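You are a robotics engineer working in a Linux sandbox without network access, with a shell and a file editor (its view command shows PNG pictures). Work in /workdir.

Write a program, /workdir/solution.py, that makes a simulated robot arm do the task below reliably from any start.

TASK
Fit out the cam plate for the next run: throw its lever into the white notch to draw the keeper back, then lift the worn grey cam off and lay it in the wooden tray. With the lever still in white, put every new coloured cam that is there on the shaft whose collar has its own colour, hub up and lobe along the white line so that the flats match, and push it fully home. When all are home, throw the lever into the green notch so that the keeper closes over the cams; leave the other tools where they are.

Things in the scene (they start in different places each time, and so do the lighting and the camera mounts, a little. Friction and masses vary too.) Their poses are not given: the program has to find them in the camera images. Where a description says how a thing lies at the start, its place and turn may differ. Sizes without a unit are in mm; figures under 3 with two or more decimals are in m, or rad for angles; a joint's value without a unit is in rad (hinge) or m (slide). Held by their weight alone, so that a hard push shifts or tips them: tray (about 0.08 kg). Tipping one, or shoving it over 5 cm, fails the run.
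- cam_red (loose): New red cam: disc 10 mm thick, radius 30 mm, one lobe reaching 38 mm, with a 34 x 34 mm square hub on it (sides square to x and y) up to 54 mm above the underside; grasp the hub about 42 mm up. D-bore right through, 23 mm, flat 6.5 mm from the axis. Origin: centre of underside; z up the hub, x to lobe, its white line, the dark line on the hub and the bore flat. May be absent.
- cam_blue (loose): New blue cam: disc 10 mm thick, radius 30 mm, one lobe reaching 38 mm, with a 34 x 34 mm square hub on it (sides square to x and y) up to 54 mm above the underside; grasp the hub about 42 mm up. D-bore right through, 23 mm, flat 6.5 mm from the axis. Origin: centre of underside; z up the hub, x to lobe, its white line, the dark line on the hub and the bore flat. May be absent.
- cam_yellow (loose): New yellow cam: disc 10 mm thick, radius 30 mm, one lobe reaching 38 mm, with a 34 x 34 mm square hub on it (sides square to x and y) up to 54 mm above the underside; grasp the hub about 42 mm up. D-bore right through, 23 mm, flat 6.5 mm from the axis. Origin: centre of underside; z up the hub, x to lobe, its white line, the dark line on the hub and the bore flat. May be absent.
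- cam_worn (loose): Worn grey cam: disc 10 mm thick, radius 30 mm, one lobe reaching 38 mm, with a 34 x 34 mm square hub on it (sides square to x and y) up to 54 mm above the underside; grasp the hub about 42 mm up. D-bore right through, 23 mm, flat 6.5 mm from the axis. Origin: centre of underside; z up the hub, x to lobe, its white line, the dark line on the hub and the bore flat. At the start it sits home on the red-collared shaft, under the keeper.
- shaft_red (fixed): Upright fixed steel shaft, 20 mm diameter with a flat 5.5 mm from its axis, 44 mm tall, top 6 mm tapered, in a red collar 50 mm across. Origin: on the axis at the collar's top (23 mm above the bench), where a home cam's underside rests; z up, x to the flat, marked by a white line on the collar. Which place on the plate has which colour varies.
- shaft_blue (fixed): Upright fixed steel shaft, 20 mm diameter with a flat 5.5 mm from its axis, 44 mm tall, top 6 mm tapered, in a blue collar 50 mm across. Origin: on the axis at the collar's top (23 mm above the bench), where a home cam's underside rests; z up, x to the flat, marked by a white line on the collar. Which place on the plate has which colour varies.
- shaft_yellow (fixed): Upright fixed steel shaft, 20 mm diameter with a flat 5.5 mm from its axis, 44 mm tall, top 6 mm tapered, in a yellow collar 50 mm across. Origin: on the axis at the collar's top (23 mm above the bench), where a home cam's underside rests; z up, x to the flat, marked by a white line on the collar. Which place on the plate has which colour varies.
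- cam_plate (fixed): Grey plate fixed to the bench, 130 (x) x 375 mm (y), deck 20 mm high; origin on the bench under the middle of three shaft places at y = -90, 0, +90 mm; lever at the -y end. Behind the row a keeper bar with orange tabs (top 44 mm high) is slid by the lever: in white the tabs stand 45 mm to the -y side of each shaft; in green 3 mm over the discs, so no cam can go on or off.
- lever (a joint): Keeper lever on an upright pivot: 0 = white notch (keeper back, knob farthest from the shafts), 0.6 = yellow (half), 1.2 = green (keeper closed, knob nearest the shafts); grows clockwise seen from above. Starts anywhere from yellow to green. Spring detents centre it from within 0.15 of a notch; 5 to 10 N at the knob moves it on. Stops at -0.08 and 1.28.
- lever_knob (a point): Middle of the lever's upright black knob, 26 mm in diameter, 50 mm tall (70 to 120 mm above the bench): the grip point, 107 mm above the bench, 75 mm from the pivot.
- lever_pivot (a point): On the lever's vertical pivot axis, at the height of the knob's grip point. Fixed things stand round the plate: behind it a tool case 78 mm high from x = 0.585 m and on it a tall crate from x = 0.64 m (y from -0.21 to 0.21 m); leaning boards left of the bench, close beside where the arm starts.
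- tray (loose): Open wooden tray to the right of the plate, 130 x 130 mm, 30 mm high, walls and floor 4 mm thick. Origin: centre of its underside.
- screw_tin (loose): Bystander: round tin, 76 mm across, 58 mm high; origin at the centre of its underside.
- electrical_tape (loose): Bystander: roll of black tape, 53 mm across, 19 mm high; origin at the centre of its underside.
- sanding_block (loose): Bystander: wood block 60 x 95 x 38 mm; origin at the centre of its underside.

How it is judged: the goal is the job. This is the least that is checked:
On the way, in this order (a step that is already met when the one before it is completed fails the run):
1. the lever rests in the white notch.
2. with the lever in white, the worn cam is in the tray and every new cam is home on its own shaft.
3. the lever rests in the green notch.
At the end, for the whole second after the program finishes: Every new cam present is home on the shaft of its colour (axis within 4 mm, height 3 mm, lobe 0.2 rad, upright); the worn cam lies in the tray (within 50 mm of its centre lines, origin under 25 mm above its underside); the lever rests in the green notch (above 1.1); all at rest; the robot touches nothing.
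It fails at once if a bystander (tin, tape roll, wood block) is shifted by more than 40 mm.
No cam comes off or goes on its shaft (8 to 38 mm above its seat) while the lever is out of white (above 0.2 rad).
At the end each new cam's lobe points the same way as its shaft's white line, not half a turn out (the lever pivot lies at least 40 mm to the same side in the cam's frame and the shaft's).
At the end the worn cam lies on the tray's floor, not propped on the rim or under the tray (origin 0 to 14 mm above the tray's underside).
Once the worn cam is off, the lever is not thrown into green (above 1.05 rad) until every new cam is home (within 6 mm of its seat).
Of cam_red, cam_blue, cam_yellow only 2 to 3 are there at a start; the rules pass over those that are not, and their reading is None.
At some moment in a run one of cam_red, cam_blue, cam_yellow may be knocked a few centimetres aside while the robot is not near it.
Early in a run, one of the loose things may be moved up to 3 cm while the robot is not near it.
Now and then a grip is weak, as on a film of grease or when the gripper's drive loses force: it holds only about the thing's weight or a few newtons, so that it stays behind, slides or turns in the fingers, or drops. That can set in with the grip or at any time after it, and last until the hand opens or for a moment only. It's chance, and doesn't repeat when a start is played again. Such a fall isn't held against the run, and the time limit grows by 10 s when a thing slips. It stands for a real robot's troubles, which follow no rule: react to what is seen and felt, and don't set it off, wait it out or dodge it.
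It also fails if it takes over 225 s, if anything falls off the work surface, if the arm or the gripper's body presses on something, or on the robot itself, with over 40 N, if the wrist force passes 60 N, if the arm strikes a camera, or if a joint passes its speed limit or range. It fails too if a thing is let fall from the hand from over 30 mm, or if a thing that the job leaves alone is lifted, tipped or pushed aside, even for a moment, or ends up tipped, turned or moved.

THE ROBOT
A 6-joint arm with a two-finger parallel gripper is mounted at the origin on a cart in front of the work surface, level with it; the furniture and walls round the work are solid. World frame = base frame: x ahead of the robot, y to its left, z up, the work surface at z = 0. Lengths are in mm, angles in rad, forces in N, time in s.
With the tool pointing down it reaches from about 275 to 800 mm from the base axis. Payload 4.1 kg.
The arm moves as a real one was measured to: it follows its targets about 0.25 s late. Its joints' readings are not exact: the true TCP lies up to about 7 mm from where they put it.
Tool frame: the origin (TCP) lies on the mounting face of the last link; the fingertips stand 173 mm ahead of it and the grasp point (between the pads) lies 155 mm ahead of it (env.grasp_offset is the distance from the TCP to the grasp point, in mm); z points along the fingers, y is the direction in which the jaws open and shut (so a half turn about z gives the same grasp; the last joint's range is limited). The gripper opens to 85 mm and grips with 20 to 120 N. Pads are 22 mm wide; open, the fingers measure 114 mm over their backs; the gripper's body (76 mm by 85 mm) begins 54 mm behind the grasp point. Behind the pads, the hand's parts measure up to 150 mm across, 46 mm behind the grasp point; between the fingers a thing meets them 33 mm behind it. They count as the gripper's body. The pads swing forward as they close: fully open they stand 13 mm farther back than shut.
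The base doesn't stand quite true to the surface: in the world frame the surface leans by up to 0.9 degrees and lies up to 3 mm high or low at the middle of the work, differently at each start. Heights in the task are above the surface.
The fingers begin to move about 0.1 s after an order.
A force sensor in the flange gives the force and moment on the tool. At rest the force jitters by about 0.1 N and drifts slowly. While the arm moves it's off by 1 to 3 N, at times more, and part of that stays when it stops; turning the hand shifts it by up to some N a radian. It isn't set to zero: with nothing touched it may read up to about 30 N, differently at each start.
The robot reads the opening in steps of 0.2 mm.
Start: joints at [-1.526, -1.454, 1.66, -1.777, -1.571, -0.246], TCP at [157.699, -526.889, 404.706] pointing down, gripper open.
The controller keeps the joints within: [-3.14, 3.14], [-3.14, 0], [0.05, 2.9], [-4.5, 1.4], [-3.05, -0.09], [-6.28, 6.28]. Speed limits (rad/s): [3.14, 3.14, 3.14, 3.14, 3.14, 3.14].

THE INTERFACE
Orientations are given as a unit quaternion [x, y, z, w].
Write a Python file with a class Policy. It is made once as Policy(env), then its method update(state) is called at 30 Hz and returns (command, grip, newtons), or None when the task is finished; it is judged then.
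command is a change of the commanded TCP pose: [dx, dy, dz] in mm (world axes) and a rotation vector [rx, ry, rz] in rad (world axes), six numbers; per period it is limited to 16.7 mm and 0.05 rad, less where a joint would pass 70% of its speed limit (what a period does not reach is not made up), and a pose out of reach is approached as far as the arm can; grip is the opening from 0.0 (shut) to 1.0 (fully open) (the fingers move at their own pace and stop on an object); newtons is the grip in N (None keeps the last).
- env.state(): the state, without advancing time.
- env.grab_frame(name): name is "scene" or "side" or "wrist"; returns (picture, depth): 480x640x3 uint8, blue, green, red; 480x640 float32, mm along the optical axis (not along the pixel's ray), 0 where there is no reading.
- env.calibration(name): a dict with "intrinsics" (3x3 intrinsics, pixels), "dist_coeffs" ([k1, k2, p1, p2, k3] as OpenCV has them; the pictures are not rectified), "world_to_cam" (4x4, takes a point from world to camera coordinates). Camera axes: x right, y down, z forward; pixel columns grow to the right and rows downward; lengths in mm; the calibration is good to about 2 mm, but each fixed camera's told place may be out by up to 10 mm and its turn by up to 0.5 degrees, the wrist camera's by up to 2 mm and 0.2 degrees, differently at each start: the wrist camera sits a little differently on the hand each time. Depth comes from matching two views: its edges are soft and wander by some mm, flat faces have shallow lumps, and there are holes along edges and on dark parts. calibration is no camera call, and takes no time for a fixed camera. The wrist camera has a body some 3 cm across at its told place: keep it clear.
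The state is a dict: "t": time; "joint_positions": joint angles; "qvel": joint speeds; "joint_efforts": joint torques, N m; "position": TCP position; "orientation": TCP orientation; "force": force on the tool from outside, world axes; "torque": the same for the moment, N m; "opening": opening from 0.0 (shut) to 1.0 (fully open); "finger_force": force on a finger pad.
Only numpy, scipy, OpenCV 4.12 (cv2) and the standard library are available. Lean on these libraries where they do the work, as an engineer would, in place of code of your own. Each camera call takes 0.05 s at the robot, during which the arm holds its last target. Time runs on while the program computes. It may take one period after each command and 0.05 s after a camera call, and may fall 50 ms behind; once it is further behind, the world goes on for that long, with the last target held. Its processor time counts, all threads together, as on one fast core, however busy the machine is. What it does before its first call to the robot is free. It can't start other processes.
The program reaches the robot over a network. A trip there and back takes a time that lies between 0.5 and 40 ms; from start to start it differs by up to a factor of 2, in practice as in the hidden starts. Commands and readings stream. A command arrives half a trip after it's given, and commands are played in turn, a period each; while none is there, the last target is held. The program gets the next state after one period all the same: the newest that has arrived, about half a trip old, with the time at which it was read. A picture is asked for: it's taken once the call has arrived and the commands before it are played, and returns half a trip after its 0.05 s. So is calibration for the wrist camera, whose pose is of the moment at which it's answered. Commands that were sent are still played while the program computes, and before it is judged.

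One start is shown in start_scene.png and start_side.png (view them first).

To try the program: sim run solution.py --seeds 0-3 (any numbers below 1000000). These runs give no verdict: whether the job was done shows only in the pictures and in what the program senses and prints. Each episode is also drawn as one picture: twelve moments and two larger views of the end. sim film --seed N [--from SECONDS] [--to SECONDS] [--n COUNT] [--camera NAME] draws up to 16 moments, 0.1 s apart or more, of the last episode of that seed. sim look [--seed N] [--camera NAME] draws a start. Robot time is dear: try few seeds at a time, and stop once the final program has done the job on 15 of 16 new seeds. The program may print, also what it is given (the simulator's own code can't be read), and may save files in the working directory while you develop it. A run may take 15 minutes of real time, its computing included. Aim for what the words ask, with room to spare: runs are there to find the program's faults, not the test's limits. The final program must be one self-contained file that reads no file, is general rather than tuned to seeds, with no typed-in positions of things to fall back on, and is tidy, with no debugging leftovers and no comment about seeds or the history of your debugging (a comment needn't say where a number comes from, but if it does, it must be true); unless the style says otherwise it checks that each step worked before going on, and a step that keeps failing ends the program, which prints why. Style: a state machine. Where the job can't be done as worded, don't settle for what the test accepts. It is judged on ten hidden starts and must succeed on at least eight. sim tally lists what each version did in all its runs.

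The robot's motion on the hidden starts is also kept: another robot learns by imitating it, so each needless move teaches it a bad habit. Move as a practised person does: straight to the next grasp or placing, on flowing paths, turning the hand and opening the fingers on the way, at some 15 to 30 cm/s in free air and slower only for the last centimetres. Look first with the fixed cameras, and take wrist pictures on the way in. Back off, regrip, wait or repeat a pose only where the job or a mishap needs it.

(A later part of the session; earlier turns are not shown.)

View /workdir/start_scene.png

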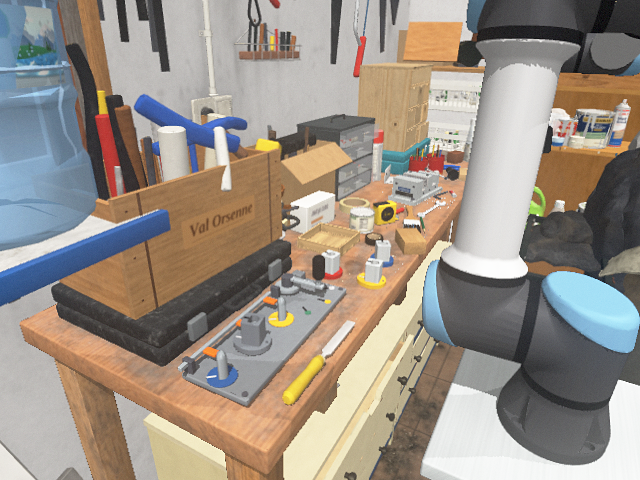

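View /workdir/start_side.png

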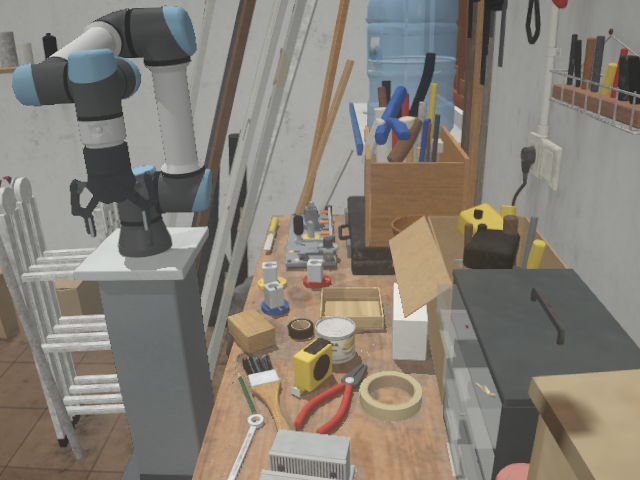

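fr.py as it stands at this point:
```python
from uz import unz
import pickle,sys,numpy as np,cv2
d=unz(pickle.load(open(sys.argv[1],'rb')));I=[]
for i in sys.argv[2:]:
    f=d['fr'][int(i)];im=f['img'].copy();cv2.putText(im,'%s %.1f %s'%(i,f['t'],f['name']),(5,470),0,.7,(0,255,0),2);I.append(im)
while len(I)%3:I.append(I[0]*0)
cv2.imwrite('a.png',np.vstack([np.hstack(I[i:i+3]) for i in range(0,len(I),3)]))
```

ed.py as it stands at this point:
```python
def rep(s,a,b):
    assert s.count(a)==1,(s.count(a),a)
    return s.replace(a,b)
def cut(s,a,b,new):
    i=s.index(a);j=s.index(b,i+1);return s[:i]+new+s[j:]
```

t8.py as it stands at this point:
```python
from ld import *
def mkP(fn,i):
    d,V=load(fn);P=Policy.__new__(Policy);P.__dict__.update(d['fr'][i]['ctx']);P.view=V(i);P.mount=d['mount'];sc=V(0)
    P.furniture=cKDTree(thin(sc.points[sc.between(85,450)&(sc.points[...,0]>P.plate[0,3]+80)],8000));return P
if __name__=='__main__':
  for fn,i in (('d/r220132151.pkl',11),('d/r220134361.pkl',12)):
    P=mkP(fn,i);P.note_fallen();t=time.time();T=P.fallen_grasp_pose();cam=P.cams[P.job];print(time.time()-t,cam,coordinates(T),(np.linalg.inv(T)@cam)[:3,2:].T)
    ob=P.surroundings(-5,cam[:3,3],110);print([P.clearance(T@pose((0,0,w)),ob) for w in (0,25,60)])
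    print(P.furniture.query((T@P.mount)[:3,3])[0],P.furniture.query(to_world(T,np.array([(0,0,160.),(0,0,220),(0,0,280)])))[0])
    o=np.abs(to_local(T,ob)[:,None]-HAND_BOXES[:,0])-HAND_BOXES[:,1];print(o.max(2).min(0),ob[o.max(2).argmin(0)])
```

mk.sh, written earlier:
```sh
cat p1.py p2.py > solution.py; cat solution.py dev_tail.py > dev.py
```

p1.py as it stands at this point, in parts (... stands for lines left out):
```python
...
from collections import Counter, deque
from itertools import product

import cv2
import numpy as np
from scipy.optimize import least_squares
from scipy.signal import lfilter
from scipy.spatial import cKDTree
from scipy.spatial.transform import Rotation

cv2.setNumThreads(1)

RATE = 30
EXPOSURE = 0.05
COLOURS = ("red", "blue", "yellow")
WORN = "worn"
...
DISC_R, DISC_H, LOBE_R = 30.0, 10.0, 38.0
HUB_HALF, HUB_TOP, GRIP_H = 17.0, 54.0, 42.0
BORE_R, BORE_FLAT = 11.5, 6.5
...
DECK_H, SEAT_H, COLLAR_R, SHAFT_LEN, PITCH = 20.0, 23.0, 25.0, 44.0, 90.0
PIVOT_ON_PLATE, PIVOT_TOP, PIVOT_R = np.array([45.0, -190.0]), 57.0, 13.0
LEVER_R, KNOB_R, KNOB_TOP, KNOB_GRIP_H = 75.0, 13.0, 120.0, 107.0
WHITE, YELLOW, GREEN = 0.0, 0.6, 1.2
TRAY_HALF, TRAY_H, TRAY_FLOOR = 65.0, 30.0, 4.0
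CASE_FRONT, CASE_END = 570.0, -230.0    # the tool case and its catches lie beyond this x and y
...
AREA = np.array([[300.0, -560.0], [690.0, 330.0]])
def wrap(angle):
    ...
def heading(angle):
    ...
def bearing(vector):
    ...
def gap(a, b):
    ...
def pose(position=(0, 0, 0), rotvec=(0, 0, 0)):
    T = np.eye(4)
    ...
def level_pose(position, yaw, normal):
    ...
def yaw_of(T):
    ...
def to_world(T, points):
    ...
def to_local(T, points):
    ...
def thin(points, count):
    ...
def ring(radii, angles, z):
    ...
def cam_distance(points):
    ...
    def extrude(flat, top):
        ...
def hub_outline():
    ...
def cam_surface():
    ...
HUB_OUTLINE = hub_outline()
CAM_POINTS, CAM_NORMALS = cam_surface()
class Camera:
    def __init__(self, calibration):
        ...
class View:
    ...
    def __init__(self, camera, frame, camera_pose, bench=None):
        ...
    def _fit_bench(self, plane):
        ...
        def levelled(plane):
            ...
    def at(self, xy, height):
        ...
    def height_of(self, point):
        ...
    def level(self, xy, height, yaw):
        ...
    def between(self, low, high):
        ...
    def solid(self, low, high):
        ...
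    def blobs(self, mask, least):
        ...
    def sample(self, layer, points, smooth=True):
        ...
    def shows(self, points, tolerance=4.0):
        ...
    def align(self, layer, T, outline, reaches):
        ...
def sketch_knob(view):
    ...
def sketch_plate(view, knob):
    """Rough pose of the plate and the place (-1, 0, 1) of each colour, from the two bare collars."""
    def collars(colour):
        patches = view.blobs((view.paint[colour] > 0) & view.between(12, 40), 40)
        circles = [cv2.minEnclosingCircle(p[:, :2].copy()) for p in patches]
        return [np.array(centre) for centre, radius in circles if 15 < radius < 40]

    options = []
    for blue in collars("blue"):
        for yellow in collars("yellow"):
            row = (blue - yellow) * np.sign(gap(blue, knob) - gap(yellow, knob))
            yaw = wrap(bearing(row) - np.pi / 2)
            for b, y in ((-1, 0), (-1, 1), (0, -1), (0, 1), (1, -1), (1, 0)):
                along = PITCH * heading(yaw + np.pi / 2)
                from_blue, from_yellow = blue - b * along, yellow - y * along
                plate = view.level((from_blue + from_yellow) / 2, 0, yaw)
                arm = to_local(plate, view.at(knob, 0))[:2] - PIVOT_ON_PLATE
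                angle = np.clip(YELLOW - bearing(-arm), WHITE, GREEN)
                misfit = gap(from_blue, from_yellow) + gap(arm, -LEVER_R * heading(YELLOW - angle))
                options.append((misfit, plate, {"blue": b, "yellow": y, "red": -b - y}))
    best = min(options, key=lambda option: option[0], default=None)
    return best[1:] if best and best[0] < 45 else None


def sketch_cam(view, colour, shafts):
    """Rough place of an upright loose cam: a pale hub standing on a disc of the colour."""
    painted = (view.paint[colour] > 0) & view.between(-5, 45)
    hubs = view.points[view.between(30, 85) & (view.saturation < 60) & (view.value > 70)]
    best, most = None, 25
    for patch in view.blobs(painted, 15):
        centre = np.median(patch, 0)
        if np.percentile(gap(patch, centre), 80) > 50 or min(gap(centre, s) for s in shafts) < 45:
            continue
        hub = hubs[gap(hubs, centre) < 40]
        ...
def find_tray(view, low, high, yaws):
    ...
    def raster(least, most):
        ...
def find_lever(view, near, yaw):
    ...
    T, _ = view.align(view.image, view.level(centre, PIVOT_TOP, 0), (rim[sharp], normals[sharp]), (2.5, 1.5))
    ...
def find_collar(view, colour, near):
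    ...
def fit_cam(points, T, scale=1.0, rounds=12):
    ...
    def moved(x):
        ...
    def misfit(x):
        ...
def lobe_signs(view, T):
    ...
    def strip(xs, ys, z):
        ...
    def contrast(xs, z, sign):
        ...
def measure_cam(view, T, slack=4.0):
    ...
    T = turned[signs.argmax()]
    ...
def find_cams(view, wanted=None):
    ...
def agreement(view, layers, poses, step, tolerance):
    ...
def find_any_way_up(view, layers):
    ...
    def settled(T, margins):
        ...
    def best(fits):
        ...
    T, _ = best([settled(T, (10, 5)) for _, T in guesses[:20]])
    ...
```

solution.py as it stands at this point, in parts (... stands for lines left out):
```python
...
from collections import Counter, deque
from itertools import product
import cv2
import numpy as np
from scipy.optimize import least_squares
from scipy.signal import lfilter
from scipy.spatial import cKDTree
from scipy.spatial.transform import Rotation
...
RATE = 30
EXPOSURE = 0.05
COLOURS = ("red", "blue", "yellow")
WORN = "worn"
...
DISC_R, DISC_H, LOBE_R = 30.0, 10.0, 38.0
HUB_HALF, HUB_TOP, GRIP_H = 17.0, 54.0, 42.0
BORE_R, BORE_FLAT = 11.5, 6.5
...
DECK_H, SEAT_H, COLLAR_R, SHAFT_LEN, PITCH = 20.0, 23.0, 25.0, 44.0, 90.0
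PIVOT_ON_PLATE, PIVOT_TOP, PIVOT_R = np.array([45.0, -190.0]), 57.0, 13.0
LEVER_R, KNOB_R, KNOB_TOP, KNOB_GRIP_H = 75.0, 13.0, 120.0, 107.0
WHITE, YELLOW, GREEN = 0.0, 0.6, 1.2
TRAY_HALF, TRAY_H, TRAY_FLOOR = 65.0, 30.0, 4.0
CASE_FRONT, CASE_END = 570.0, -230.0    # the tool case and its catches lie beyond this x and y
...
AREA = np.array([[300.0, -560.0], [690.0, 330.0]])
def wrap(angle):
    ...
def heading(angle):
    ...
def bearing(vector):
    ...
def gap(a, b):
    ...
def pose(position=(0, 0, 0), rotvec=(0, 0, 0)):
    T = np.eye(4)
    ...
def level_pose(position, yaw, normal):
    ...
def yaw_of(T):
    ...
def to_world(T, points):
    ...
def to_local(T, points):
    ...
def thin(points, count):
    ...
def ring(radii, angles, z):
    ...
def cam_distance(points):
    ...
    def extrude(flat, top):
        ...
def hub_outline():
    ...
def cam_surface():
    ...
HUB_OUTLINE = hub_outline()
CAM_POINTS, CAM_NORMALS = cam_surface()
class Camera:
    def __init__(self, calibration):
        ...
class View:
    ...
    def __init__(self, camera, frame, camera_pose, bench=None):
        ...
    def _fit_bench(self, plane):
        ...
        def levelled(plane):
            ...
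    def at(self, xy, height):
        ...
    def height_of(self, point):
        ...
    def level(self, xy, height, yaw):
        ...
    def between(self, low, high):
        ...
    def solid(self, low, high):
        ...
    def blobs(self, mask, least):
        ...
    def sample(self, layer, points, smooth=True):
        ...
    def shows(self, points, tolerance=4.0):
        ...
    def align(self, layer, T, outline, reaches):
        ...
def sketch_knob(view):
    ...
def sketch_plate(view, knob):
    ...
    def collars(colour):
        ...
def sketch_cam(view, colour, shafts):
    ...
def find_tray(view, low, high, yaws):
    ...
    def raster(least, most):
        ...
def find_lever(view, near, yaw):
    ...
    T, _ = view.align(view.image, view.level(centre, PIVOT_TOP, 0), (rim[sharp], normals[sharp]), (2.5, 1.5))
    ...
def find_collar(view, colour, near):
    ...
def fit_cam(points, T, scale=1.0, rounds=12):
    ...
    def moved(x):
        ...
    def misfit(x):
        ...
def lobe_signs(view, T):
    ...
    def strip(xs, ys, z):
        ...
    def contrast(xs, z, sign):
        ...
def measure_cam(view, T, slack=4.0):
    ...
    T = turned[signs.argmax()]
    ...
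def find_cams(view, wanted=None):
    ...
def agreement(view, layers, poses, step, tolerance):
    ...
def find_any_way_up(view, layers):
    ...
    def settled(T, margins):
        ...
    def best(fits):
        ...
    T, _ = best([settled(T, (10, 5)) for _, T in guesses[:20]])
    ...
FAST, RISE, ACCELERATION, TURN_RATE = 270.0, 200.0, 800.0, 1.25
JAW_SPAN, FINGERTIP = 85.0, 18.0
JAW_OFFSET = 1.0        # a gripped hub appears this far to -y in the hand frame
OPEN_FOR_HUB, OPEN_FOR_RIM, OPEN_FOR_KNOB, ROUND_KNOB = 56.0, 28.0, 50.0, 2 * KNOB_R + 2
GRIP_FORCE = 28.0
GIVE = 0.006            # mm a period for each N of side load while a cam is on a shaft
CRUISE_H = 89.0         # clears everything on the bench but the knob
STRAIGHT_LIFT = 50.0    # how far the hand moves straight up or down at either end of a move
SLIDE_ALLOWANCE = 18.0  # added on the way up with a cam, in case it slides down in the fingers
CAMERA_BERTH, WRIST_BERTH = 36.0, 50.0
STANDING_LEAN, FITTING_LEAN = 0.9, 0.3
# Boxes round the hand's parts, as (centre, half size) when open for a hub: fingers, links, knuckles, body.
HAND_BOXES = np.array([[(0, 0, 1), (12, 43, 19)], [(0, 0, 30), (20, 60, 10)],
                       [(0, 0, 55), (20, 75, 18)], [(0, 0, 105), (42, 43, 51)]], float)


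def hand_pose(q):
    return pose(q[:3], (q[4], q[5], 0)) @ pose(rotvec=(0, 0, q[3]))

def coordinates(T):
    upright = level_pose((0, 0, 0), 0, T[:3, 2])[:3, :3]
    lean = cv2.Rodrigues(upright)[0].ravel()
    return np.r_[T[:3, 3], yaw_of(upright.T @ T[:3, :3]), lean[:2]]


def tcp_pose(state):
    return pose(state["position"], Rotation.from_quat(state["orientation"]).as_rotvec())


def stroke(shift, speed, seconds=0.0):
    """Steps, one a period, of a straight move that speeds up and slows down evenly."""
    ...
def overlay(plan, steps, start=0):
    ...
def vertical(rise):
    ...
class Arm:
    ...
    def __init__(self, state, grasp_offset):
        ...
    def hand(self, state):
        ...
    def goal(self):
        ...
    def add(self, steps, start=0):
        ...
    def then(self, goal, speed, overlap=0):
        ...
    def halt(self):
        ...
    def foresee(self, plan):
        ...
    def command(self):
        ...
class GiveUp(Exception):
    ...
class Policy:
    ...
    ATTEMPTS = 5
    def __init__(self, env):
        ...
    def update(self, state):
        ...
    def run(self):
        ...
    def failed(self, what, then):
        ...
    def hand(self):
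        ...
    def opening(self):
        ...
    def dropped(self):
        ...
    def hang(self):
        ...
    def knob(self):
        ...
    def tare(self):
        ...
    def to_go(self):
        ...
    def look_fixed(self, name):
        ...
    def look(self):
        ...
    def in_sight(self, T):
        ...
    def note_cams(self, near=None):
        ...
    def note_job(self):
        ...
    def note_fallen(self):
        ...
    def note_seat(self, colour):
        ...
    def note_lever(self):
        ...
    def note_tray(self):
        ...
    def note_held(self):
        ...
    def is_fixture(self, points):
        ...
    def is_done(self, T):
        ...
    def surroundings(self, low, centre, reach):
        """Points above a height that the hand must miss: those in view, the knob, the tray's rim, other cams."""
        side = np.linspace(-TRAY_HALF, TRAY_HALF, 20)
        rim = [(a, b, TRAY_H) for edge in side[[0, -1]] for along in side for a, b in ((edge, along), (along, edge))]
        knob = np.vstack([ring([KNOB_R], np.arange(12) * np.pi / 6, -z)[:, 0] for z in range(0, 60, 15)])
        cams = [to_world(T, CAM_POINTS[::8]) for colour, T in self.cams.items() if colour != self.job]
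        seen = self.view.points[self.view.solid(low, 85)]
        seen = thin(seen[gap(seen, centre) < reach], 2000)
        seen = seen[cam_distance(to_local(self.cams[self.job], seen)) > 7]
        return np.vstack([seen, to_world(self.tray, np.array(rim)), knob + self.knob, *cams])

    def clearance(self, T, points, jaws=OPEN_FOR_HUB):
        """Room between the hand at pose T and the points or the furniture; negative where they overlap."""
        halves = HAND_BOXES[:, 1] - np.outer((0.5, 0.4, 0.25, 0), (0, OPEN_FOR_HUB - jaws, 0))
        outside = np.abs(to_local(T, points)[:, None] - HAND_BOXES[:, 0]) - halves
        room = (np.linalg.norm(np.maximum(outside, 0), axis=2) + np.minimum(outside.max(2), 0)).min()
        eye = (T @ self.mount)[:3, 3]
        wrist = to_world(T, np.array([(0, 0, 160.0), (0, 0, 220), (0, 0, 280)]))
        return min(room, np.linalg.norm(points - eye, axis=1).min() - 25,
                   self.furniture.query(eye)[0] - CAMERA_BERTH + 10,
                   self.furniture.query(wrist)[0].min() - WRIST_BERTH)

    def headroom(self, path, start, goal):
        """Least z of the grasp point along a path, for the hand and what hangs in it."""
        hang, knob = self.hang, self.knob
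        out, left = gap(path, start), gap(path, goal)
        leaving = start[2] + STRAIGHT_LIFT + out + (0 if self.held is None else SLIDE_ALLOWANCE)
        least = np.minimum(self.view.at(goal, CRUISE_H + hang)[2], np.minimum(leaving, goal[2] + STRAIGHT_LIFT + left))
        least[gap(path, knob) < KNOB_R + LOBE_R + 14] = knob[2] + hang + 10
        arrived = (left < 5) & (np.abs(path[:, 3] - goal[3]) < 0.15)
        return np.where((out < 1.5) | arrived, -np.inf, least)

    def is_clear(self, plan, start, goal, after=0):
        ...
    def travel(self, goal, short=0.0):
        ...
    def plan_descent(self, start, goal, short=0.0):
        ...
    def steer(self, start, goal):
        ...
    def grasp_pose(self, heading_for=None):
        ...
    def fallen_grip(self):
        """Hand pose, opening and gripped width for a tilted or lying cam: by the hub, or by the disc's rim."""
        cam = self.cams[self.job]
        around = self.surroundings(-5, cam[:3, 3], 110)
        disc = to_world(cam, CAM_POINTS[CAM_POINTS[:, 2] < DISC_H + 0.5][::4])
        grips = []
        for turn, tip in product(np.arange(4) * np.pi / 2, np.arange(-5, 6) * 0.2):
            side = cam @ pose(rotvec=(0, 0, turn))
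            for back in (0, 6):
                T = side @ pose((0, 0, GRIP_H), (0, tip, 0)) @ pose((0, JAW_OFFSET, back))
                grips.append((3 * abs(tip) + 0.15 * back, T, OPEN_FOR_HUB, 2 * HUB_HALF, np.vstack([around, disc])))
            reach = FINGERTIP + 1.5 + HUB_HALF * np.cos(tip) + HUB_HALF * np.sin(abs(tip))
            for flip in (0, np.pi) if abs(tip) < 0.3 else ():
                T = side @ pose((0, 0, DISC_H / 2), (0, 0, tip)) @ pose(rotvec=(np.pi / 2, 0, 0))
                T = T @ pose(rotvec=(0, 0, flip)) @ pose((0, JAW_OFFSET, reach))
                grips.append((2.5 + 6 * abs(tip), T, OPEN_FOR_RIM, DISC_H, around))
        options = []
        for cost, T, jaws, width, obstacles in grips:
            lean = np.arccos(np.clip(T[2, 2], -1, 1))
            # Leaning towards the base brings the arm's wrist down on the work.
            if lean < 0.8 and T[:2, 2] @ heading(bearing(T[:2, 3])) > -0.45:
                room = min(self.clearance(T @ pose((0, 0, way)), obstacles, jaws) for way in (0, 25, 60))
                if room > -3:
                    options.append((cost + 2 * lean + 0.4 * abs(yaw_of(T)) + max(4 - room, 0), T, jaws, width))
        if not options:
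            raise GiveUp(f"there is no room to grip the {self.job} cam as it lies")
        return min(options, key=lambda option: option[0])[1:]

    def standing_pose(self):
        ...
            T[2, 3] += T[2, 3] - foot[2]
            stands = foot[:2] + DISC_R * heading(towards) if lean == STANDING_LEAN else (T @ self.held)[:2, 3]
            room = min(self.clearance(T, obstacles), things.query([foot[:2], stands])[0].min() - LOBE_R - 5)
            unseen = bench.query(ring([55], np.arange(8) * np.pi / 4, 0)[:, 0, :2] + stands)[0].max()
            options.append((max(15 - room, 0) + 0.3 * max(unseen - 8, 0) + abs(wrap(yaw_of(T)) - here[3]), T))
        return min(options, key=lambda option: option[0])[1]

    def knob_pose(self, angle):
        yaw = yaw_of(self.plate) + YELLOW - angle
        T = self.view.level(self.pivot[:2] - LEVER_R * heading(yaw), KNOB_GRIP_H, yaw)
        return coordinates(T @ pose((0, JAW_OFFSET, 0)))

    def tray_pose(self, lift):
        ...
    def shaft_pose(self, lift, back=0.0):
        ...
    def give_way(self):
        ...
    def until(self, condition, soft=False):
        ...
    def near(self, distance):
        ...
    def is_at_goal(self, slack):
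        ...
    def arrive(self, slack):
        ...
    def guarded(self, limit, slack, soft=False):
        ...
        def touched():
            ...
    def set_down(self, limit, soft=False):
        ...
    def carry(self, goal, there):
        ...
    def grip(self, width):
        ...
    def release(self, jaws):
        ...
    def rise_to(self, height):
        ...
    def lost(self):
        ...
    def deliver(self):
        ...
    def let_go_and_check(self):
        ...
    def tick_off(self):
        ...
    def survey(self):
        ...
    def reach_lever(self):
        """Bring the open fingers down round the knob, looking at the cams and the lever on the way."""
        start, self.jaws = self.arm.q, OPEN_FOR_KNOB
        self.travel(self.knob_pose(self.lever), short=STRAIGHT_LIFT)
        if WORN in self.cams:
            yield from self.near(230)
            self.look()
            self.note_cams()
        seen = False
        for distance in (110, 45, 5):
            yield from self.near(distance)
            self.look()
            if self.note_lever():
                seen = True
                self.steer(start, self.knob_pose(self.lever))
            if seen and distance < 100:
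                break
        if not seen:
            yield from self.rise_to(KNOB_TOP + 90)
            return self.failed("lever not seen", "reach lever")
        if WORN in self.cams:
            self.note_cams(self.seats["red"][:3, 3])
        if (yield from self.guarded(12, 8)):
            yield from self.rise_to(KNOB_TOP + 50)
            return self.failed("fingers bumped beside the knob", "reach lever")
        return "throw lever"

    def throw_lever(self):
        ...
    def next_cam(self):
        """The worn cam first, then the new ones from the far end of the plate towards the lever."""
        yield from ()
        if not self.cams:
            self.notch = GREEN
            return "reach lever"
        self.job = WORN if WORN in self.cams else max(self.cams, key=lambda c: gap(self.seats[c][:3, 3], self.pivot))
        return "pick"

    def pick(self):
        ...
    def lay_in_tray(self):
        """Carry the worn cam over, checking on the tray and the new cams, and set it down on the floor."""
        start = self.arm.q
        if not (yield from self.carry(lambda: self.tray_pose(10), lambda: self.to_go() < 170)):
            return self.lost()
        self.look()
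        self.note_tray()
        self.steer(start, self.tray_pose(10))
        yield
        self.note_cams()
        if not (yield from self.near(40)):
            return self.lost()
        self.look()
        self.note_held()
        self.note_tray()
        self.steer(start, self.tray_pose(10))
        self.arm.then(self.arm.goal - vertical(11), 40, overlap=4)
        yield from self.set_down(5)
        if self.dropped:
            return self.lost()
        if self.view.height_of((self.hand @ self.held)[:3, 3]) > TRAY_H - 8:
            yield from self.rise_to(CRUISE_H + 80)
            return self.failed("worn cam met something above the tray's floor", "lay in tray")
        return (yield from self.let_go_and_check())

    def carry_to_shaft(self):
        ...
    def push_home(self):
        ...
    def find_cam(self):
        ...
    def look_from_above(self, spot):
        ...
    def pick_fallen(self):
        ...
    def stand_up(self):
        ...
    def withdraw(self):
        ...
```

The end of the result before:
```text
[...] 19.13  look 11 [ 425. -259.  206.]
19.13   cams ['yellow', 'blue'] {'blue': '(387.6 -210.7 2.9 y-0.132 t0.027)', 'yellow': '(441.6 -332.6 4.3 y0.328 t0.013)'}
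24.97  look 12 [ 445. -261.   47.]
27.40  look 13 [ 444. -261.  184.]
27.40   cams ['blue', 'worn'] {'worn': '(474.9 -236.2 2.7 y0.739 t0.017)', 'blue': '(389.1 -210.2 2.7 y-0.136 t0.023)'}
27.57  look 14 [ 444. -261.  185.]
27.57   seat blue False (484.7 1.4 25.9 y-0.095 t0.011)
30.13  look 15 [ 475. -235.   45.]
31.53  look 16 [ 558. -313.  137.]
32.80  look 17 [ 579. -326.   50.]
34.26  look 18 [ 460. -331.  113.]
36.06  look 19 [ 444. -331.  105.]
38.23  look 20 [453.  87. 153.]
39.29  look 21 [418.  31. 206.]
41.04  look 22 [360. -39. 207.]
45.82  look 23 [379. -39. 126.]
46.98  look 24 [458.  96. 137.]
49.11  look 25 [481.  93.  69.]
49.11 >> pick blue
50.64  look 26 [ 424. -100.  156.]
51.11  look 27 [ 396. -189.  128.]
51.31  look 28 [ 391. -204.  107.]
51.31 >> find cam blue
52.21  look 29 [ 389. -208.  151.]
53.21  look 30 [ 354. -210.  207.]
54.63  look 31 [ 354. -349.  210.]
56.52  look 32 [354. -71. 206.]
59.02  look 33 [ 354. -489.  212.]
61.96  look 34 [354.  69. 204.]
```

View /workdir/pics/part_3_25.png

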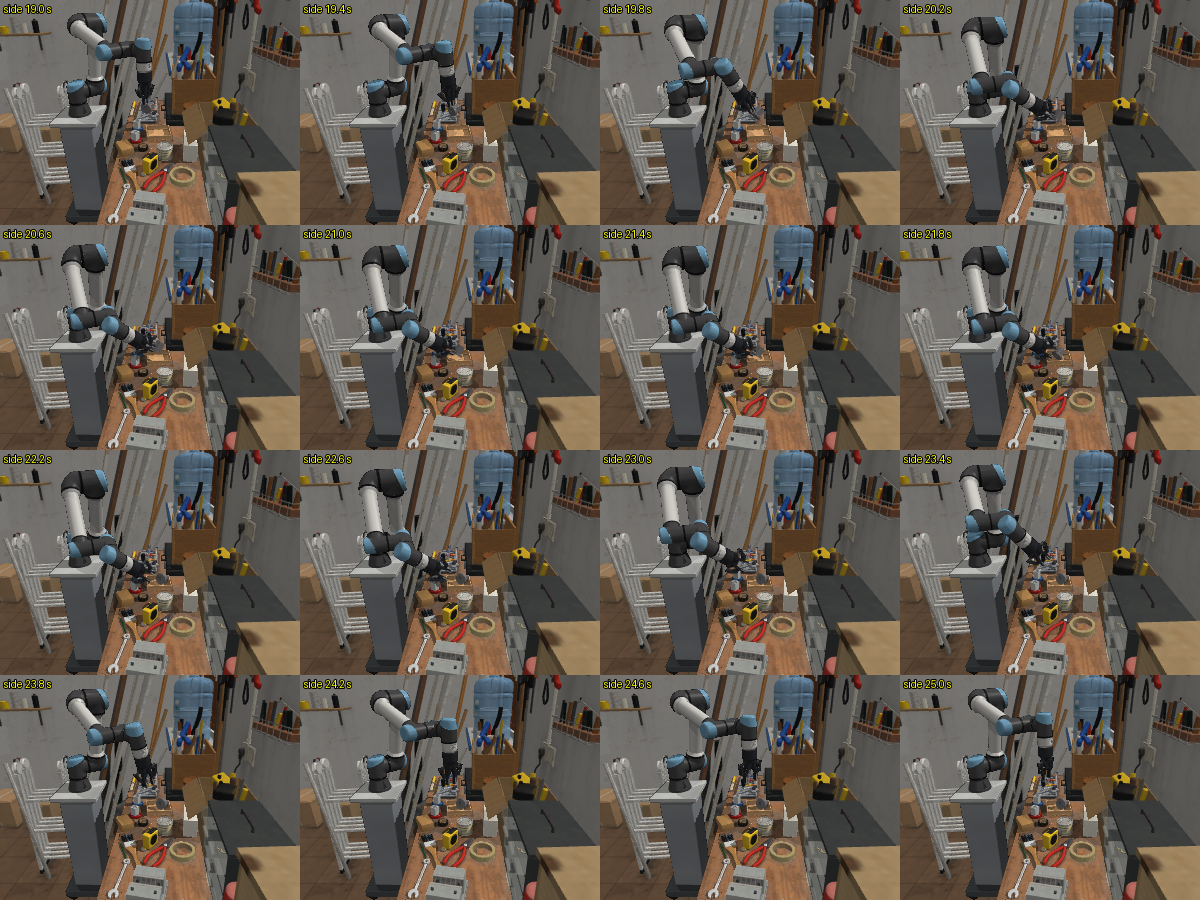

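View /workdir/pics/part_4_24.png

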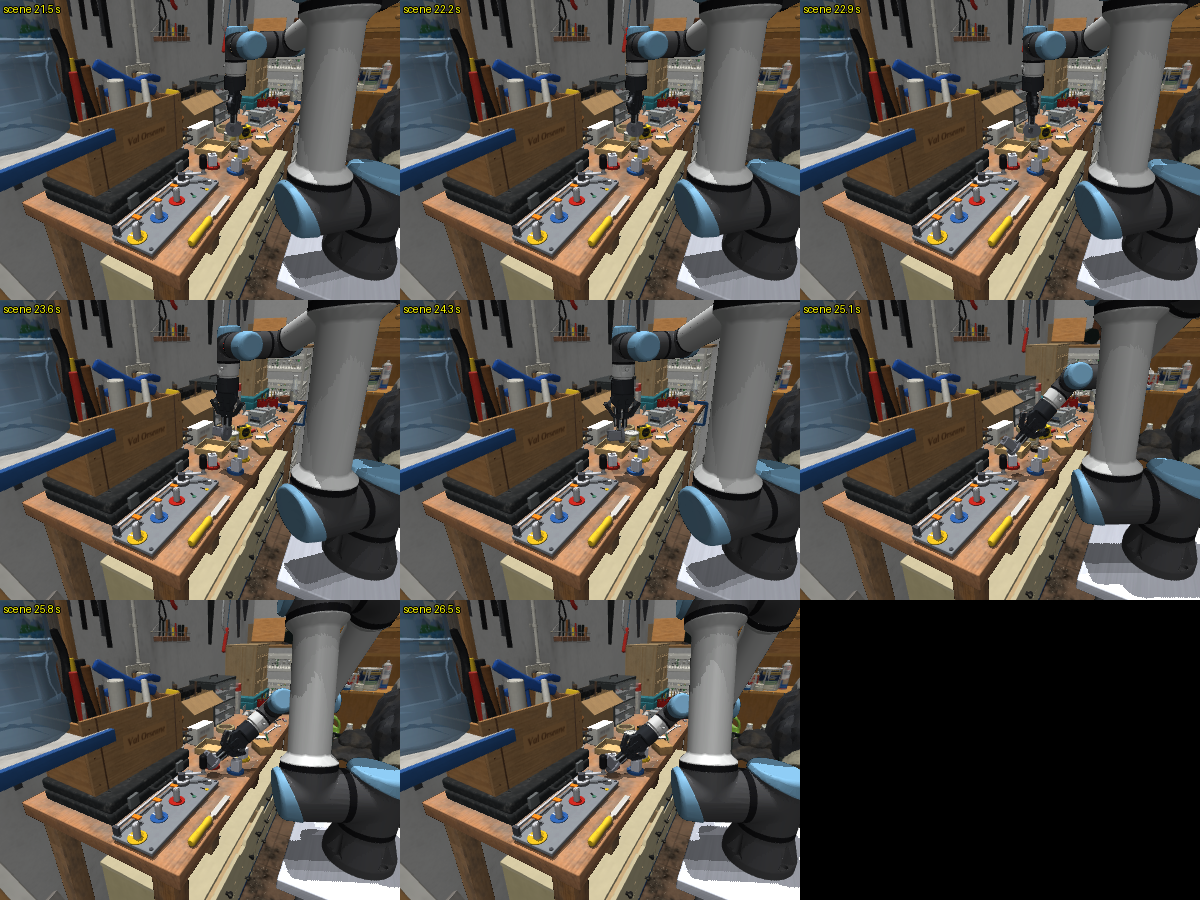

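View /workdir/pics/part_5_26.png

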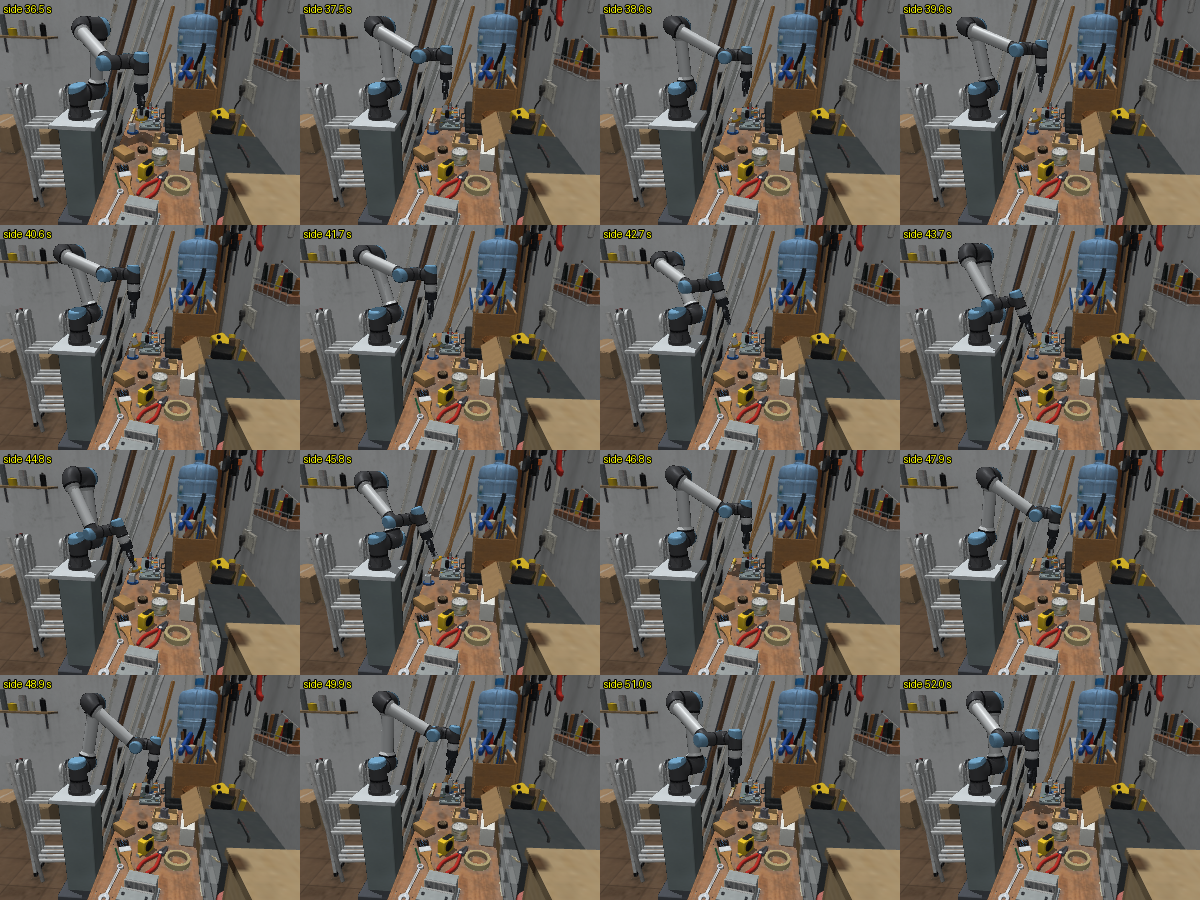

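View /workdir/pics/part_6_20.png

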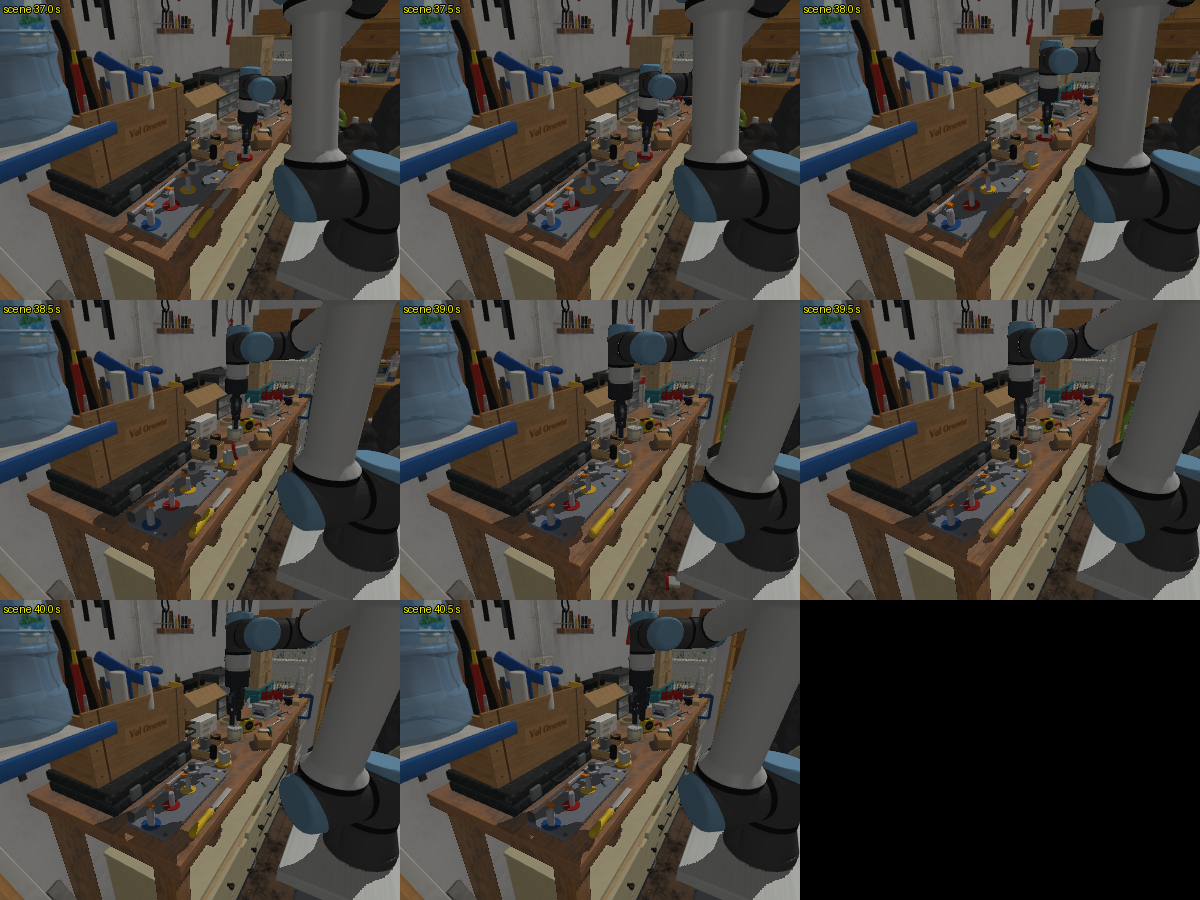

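```bash
cd /workdir; python3 fr.py d/r220840131.pkl 22 23 26 27 28 30; sim film --seed 26 --from 44.8 --to 47.8 --n 12 --camera scene
```

View /workdir/a.png

View /workdir/pics/part_7_26.png

```text
picture: /workdir/pics/part_7_26.png
```

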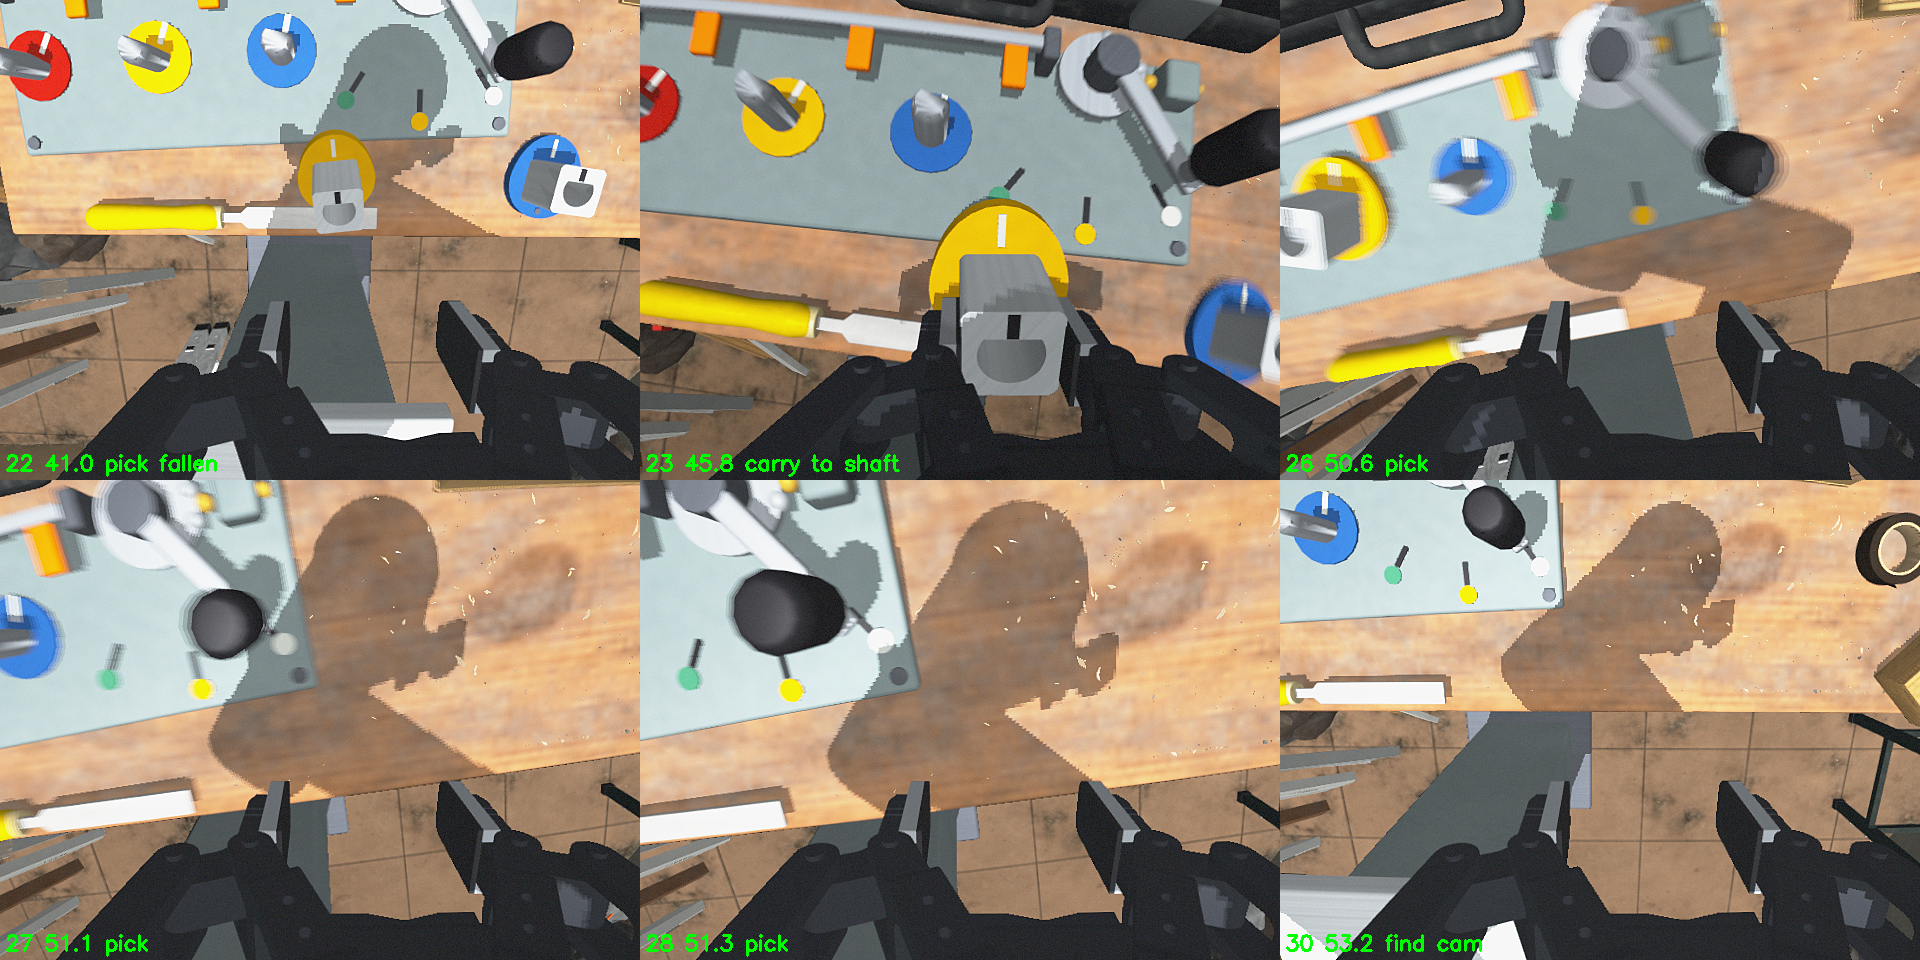

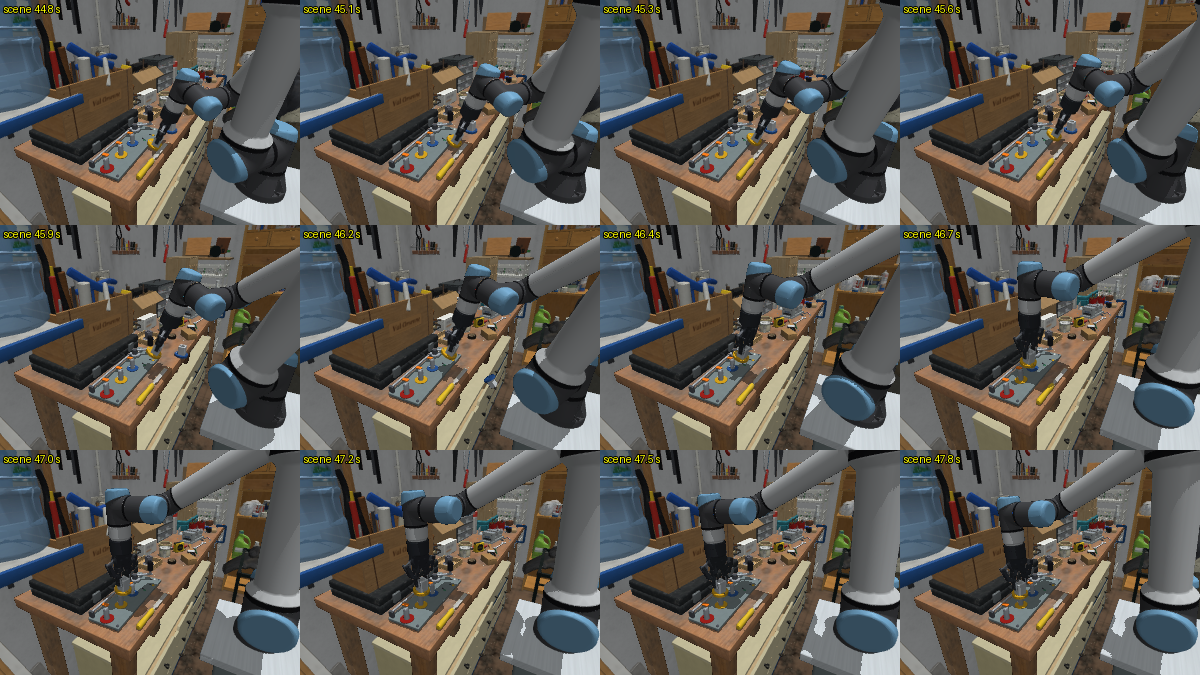

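```bash
cd /workdir; python3 - <<'E'
from ed import *
s=open('p2.py').read()
s=rep(s,"def tcp_pose",'''def wrist_points(T):
    """Points along the middle of the arm's wrist housings, for the hand at pose T."""
    tool = to_world(T, np.array([(0, 0, 160.0), (0, 0, 210), (0, 0, 255), (0, 0, 290)]))
    radius = max(gap(tool[2], (0, 0)), WRIST_OFFSET)
    sideways = np.r_[heading(bearing(tool[2]) - np.arcsin(WRIST_OFFSET / radius) + np.pi / 2), 0]
    link = np.cross(sideways, T[:3, 2])
    elbow_side = tool[2] - WRIST_LINK * link / np.linalg.norm(link)
    return np.vstack([tool, elbow_side - np.outer((0, 0.5, 1), WRIST_OFFSET * sideways)])


def tcp_pose''')
s=rep(s,"CAMERA_BERTH, WRIST_BERTH = 36.0, 50.0\n","CAMERA_BERTH, WRIST_BERTH = 36.0, 50.0\nWRIST_LINK, WRIST_OFFSET = 100.0, 133.0\n")
s=cut(s,"        eye = (T @ self.mount)","    def headroom",'''        eye, wrist = (T @ self.mount)[:3, 3], wrist_points(T)
        return min(room, cdist([eye], points).min() - 25, cdist(wrist, points).min() - WRIST_BERTH - 10,
                   self.furniture.query(eye)[0] - CAMERA_BERTH + 10,
                   self.furniture.query(wrist)[0].min() - WRIST_BERTH)

''')
s=rep(s,'''            # Leaning towards the base brings the arm's wrist down on the work.
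            if lean < 0.8 and T[:2, 2] @ heading(bearing(T[:2, 3])) > -0.45:''','''            if lean < 0.8:''')
s=cut(s,"        options = []\n        # The hand leans across","    def knob_pose",'''        options = []
        for offset in product(range(-60, 161, 12), range(-140, 141, 12)):
            stands = here[:2] + offset
            free = things.query(stands)[0] - LOBE_R
            if free < 5 or bench.query(ring([50], np.arange(8) * np.pi / 4, 0)[:, 0, :2] + stands)[0].max() > 25:
                continue
            # Leaning straight towards the base would fold the arm's wrist up against it.
            for towards in bearing(stands) + np.linspace(-2.5, 2.5, 13):
                T = self.view.level(stands, 0, towards + np.pi - bearing(axis)) @ tip
                cam = T @ self.held
                shape = to_world(cam, CAM_POINTS)
                foot = shape[shape[:, 2].argmin()]
                settles = foot[:2] + DISC_R * heading(towards) if cam[2, 2] < 0.99 else cam[:2, 3]
                T[:3, 3] += T[:3, 3] - (*settles, foot[2])
                room = min(self.clearance(T, obstacles), free)
                options.append((max(20 - room, 0) + abs(wrap(yaw_of(T) - here[3])), room, T))
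        _, room, T = min(options, key=lambda option: option[0], default=(0, 0, None))
        if room < 3:
            raise GiveUp(f"there is no room to stand the {self.job} cam up")
        return T

''')
s=rep(s,"        self.note_cams()\n        T = self.standing_pose()","        self.note_cams()\n        self.note_tray()\n        T = self.standing_pose()")
s=rep(s,'''new ones from the far end of the plate towards the lever."""''','''new ones nearest first, so that none is carried over another."""''')
s=rep(s,"max(self.cams, key=lambda c: gap(self.seats[c][:3, 3], self.pivot))","min(self.cams, key=lambda c: gap(self.cams[c][:3, 3], self.knob))")
s=rep(s,"        cams = [to_world(T, CAM_POINTS[::8])","        cams = [to_world(T, CAM_POINTS[::5])")
s=rep(s,"reach], 2000)","reach], 1500)")
open('p2.py','w').write(s)
s=open('p1.py').read()
s=rep(s,"import cKDTree\n","import cKDTree\nfrom scipy.spatial.distance import cdist\n")
open('p1.py','w').write(s)
E
sh mk.sh; cat > t10.py <<'E'
from t8 import *
from types import SimpleNamespace as NS
for fn,i,j in (('d/r220894019.pkl',10,11),('d/r220840131.pkl',10,11),('d/r220803048.pkl',10,11)):
    d,V=load(fn);i=[k for k,f in enumerate(d['fr']) if 'ctx' in f][0];j=[k for k,f in enumerate(d['fr']) if f['name']=='stand up'][0]
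    P=mkP(fn,i);P.view=V(j);P.held=d['fr'][j]['held'];P.arm=NS(goal=coordinates(P.view.pose@np.linalg.inv(P.mount)));P.fitted=set();P.cams_seen=set();P.note_cams();P.note_tray()
    print({k:sh(v) for k,v in P.cams.items()},sh(P.tray))
    for extra in (0,1):
        if extra:
            free=[p for p in((395,-215),(400,-345),(520,-250)) if min(gap(p,T[:3,3]) for c,T in P.cams.items() if c!='worn')>70]
            for p in free[:1]: P.cams['x']=P.view.level(p,0,0)
        t=time.time()
        try: T=P.standing_pose();print(extra,coordinates(T),T[:3,2],P.clearance(T,P.surroundings(7,P.arm.goal,300)),wrist_points(T)[4:].round().tolist(),time.time()-t)
        except GiveUp as e: print(e)
E
python3 t10.py
```

```text
{'worn': '(467.0 -27.8 139.3 y0.323 t0.011)', 'red': '(415.2 -382.7 6.9 y-0.533 t0.017)', 'blue': '(412.1 -248.5 5.3 y-0.389 t0.020)'} (536.0 -321.0 4.7 y0.098 t0.017)
there is no room to stand the worn cam up
there is no room to stand the worn cam up
{'worn': '(505.6 21.7 99.2 y0.092 t0.014)', 'blue': '(387.6 -210.7 2.8 y-0.133 t0.027)', 'yellow': '(441.7 -332.6 4.2 y0.327 t0.012)'} (584.0 -327.0 3.6 y-0.098 t0.014)
0 [ 352.41 -130.37   50.94    1.9     0.28   -0.85] [-0.74 -0.24  0.63] 46.479003514228104 [[149.0, -96.0, 231.0], [83.0, -106.0, 231.0], [18.0, -116.0, 231.0]] 0.26697516441345215
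1 [ 352.41 -130.37   50.94    1.9     0.28   -0.85] [-0.74 -0.24  0.63] 46.479003514228104 [[149.0, -96.0, 231.0], [83.0, -106.0, 231.0], [18.0, -116.0, 231.0]] 0.08056640625
{'worn': '(509.6 -52.0 104.7 y0.973 t0.021)', 'red': '(398.8 -326.7 6.8 y0.345 t0.021)', 'yellow': '(428.4 -244.9 7.5 y-0.669 t0.021)'} (584.0 -318.0 8.0 y-0.018 t0.018)
0 [ 446.8  -397.64   57.38   -0.73    0.58    0.66] [ 0.58 -0.51  0.63] 18.41068945430851 [[555.0, -478.0, 296.0], [503.0, -520.0, 296.0], [451.0, -561.0, 296.0]] 0.47101402282714844
1 [ 446.8  -397.64   57.38   -0.73    0.58    0.66] [ 0.58 -0.51  0.63] 18.41068945430851 [[555.0, -478.0, 296.0], [503.0, -520.0, 296.0], [451.0, -561.0, 296.0]] 0.48058223724365234
```

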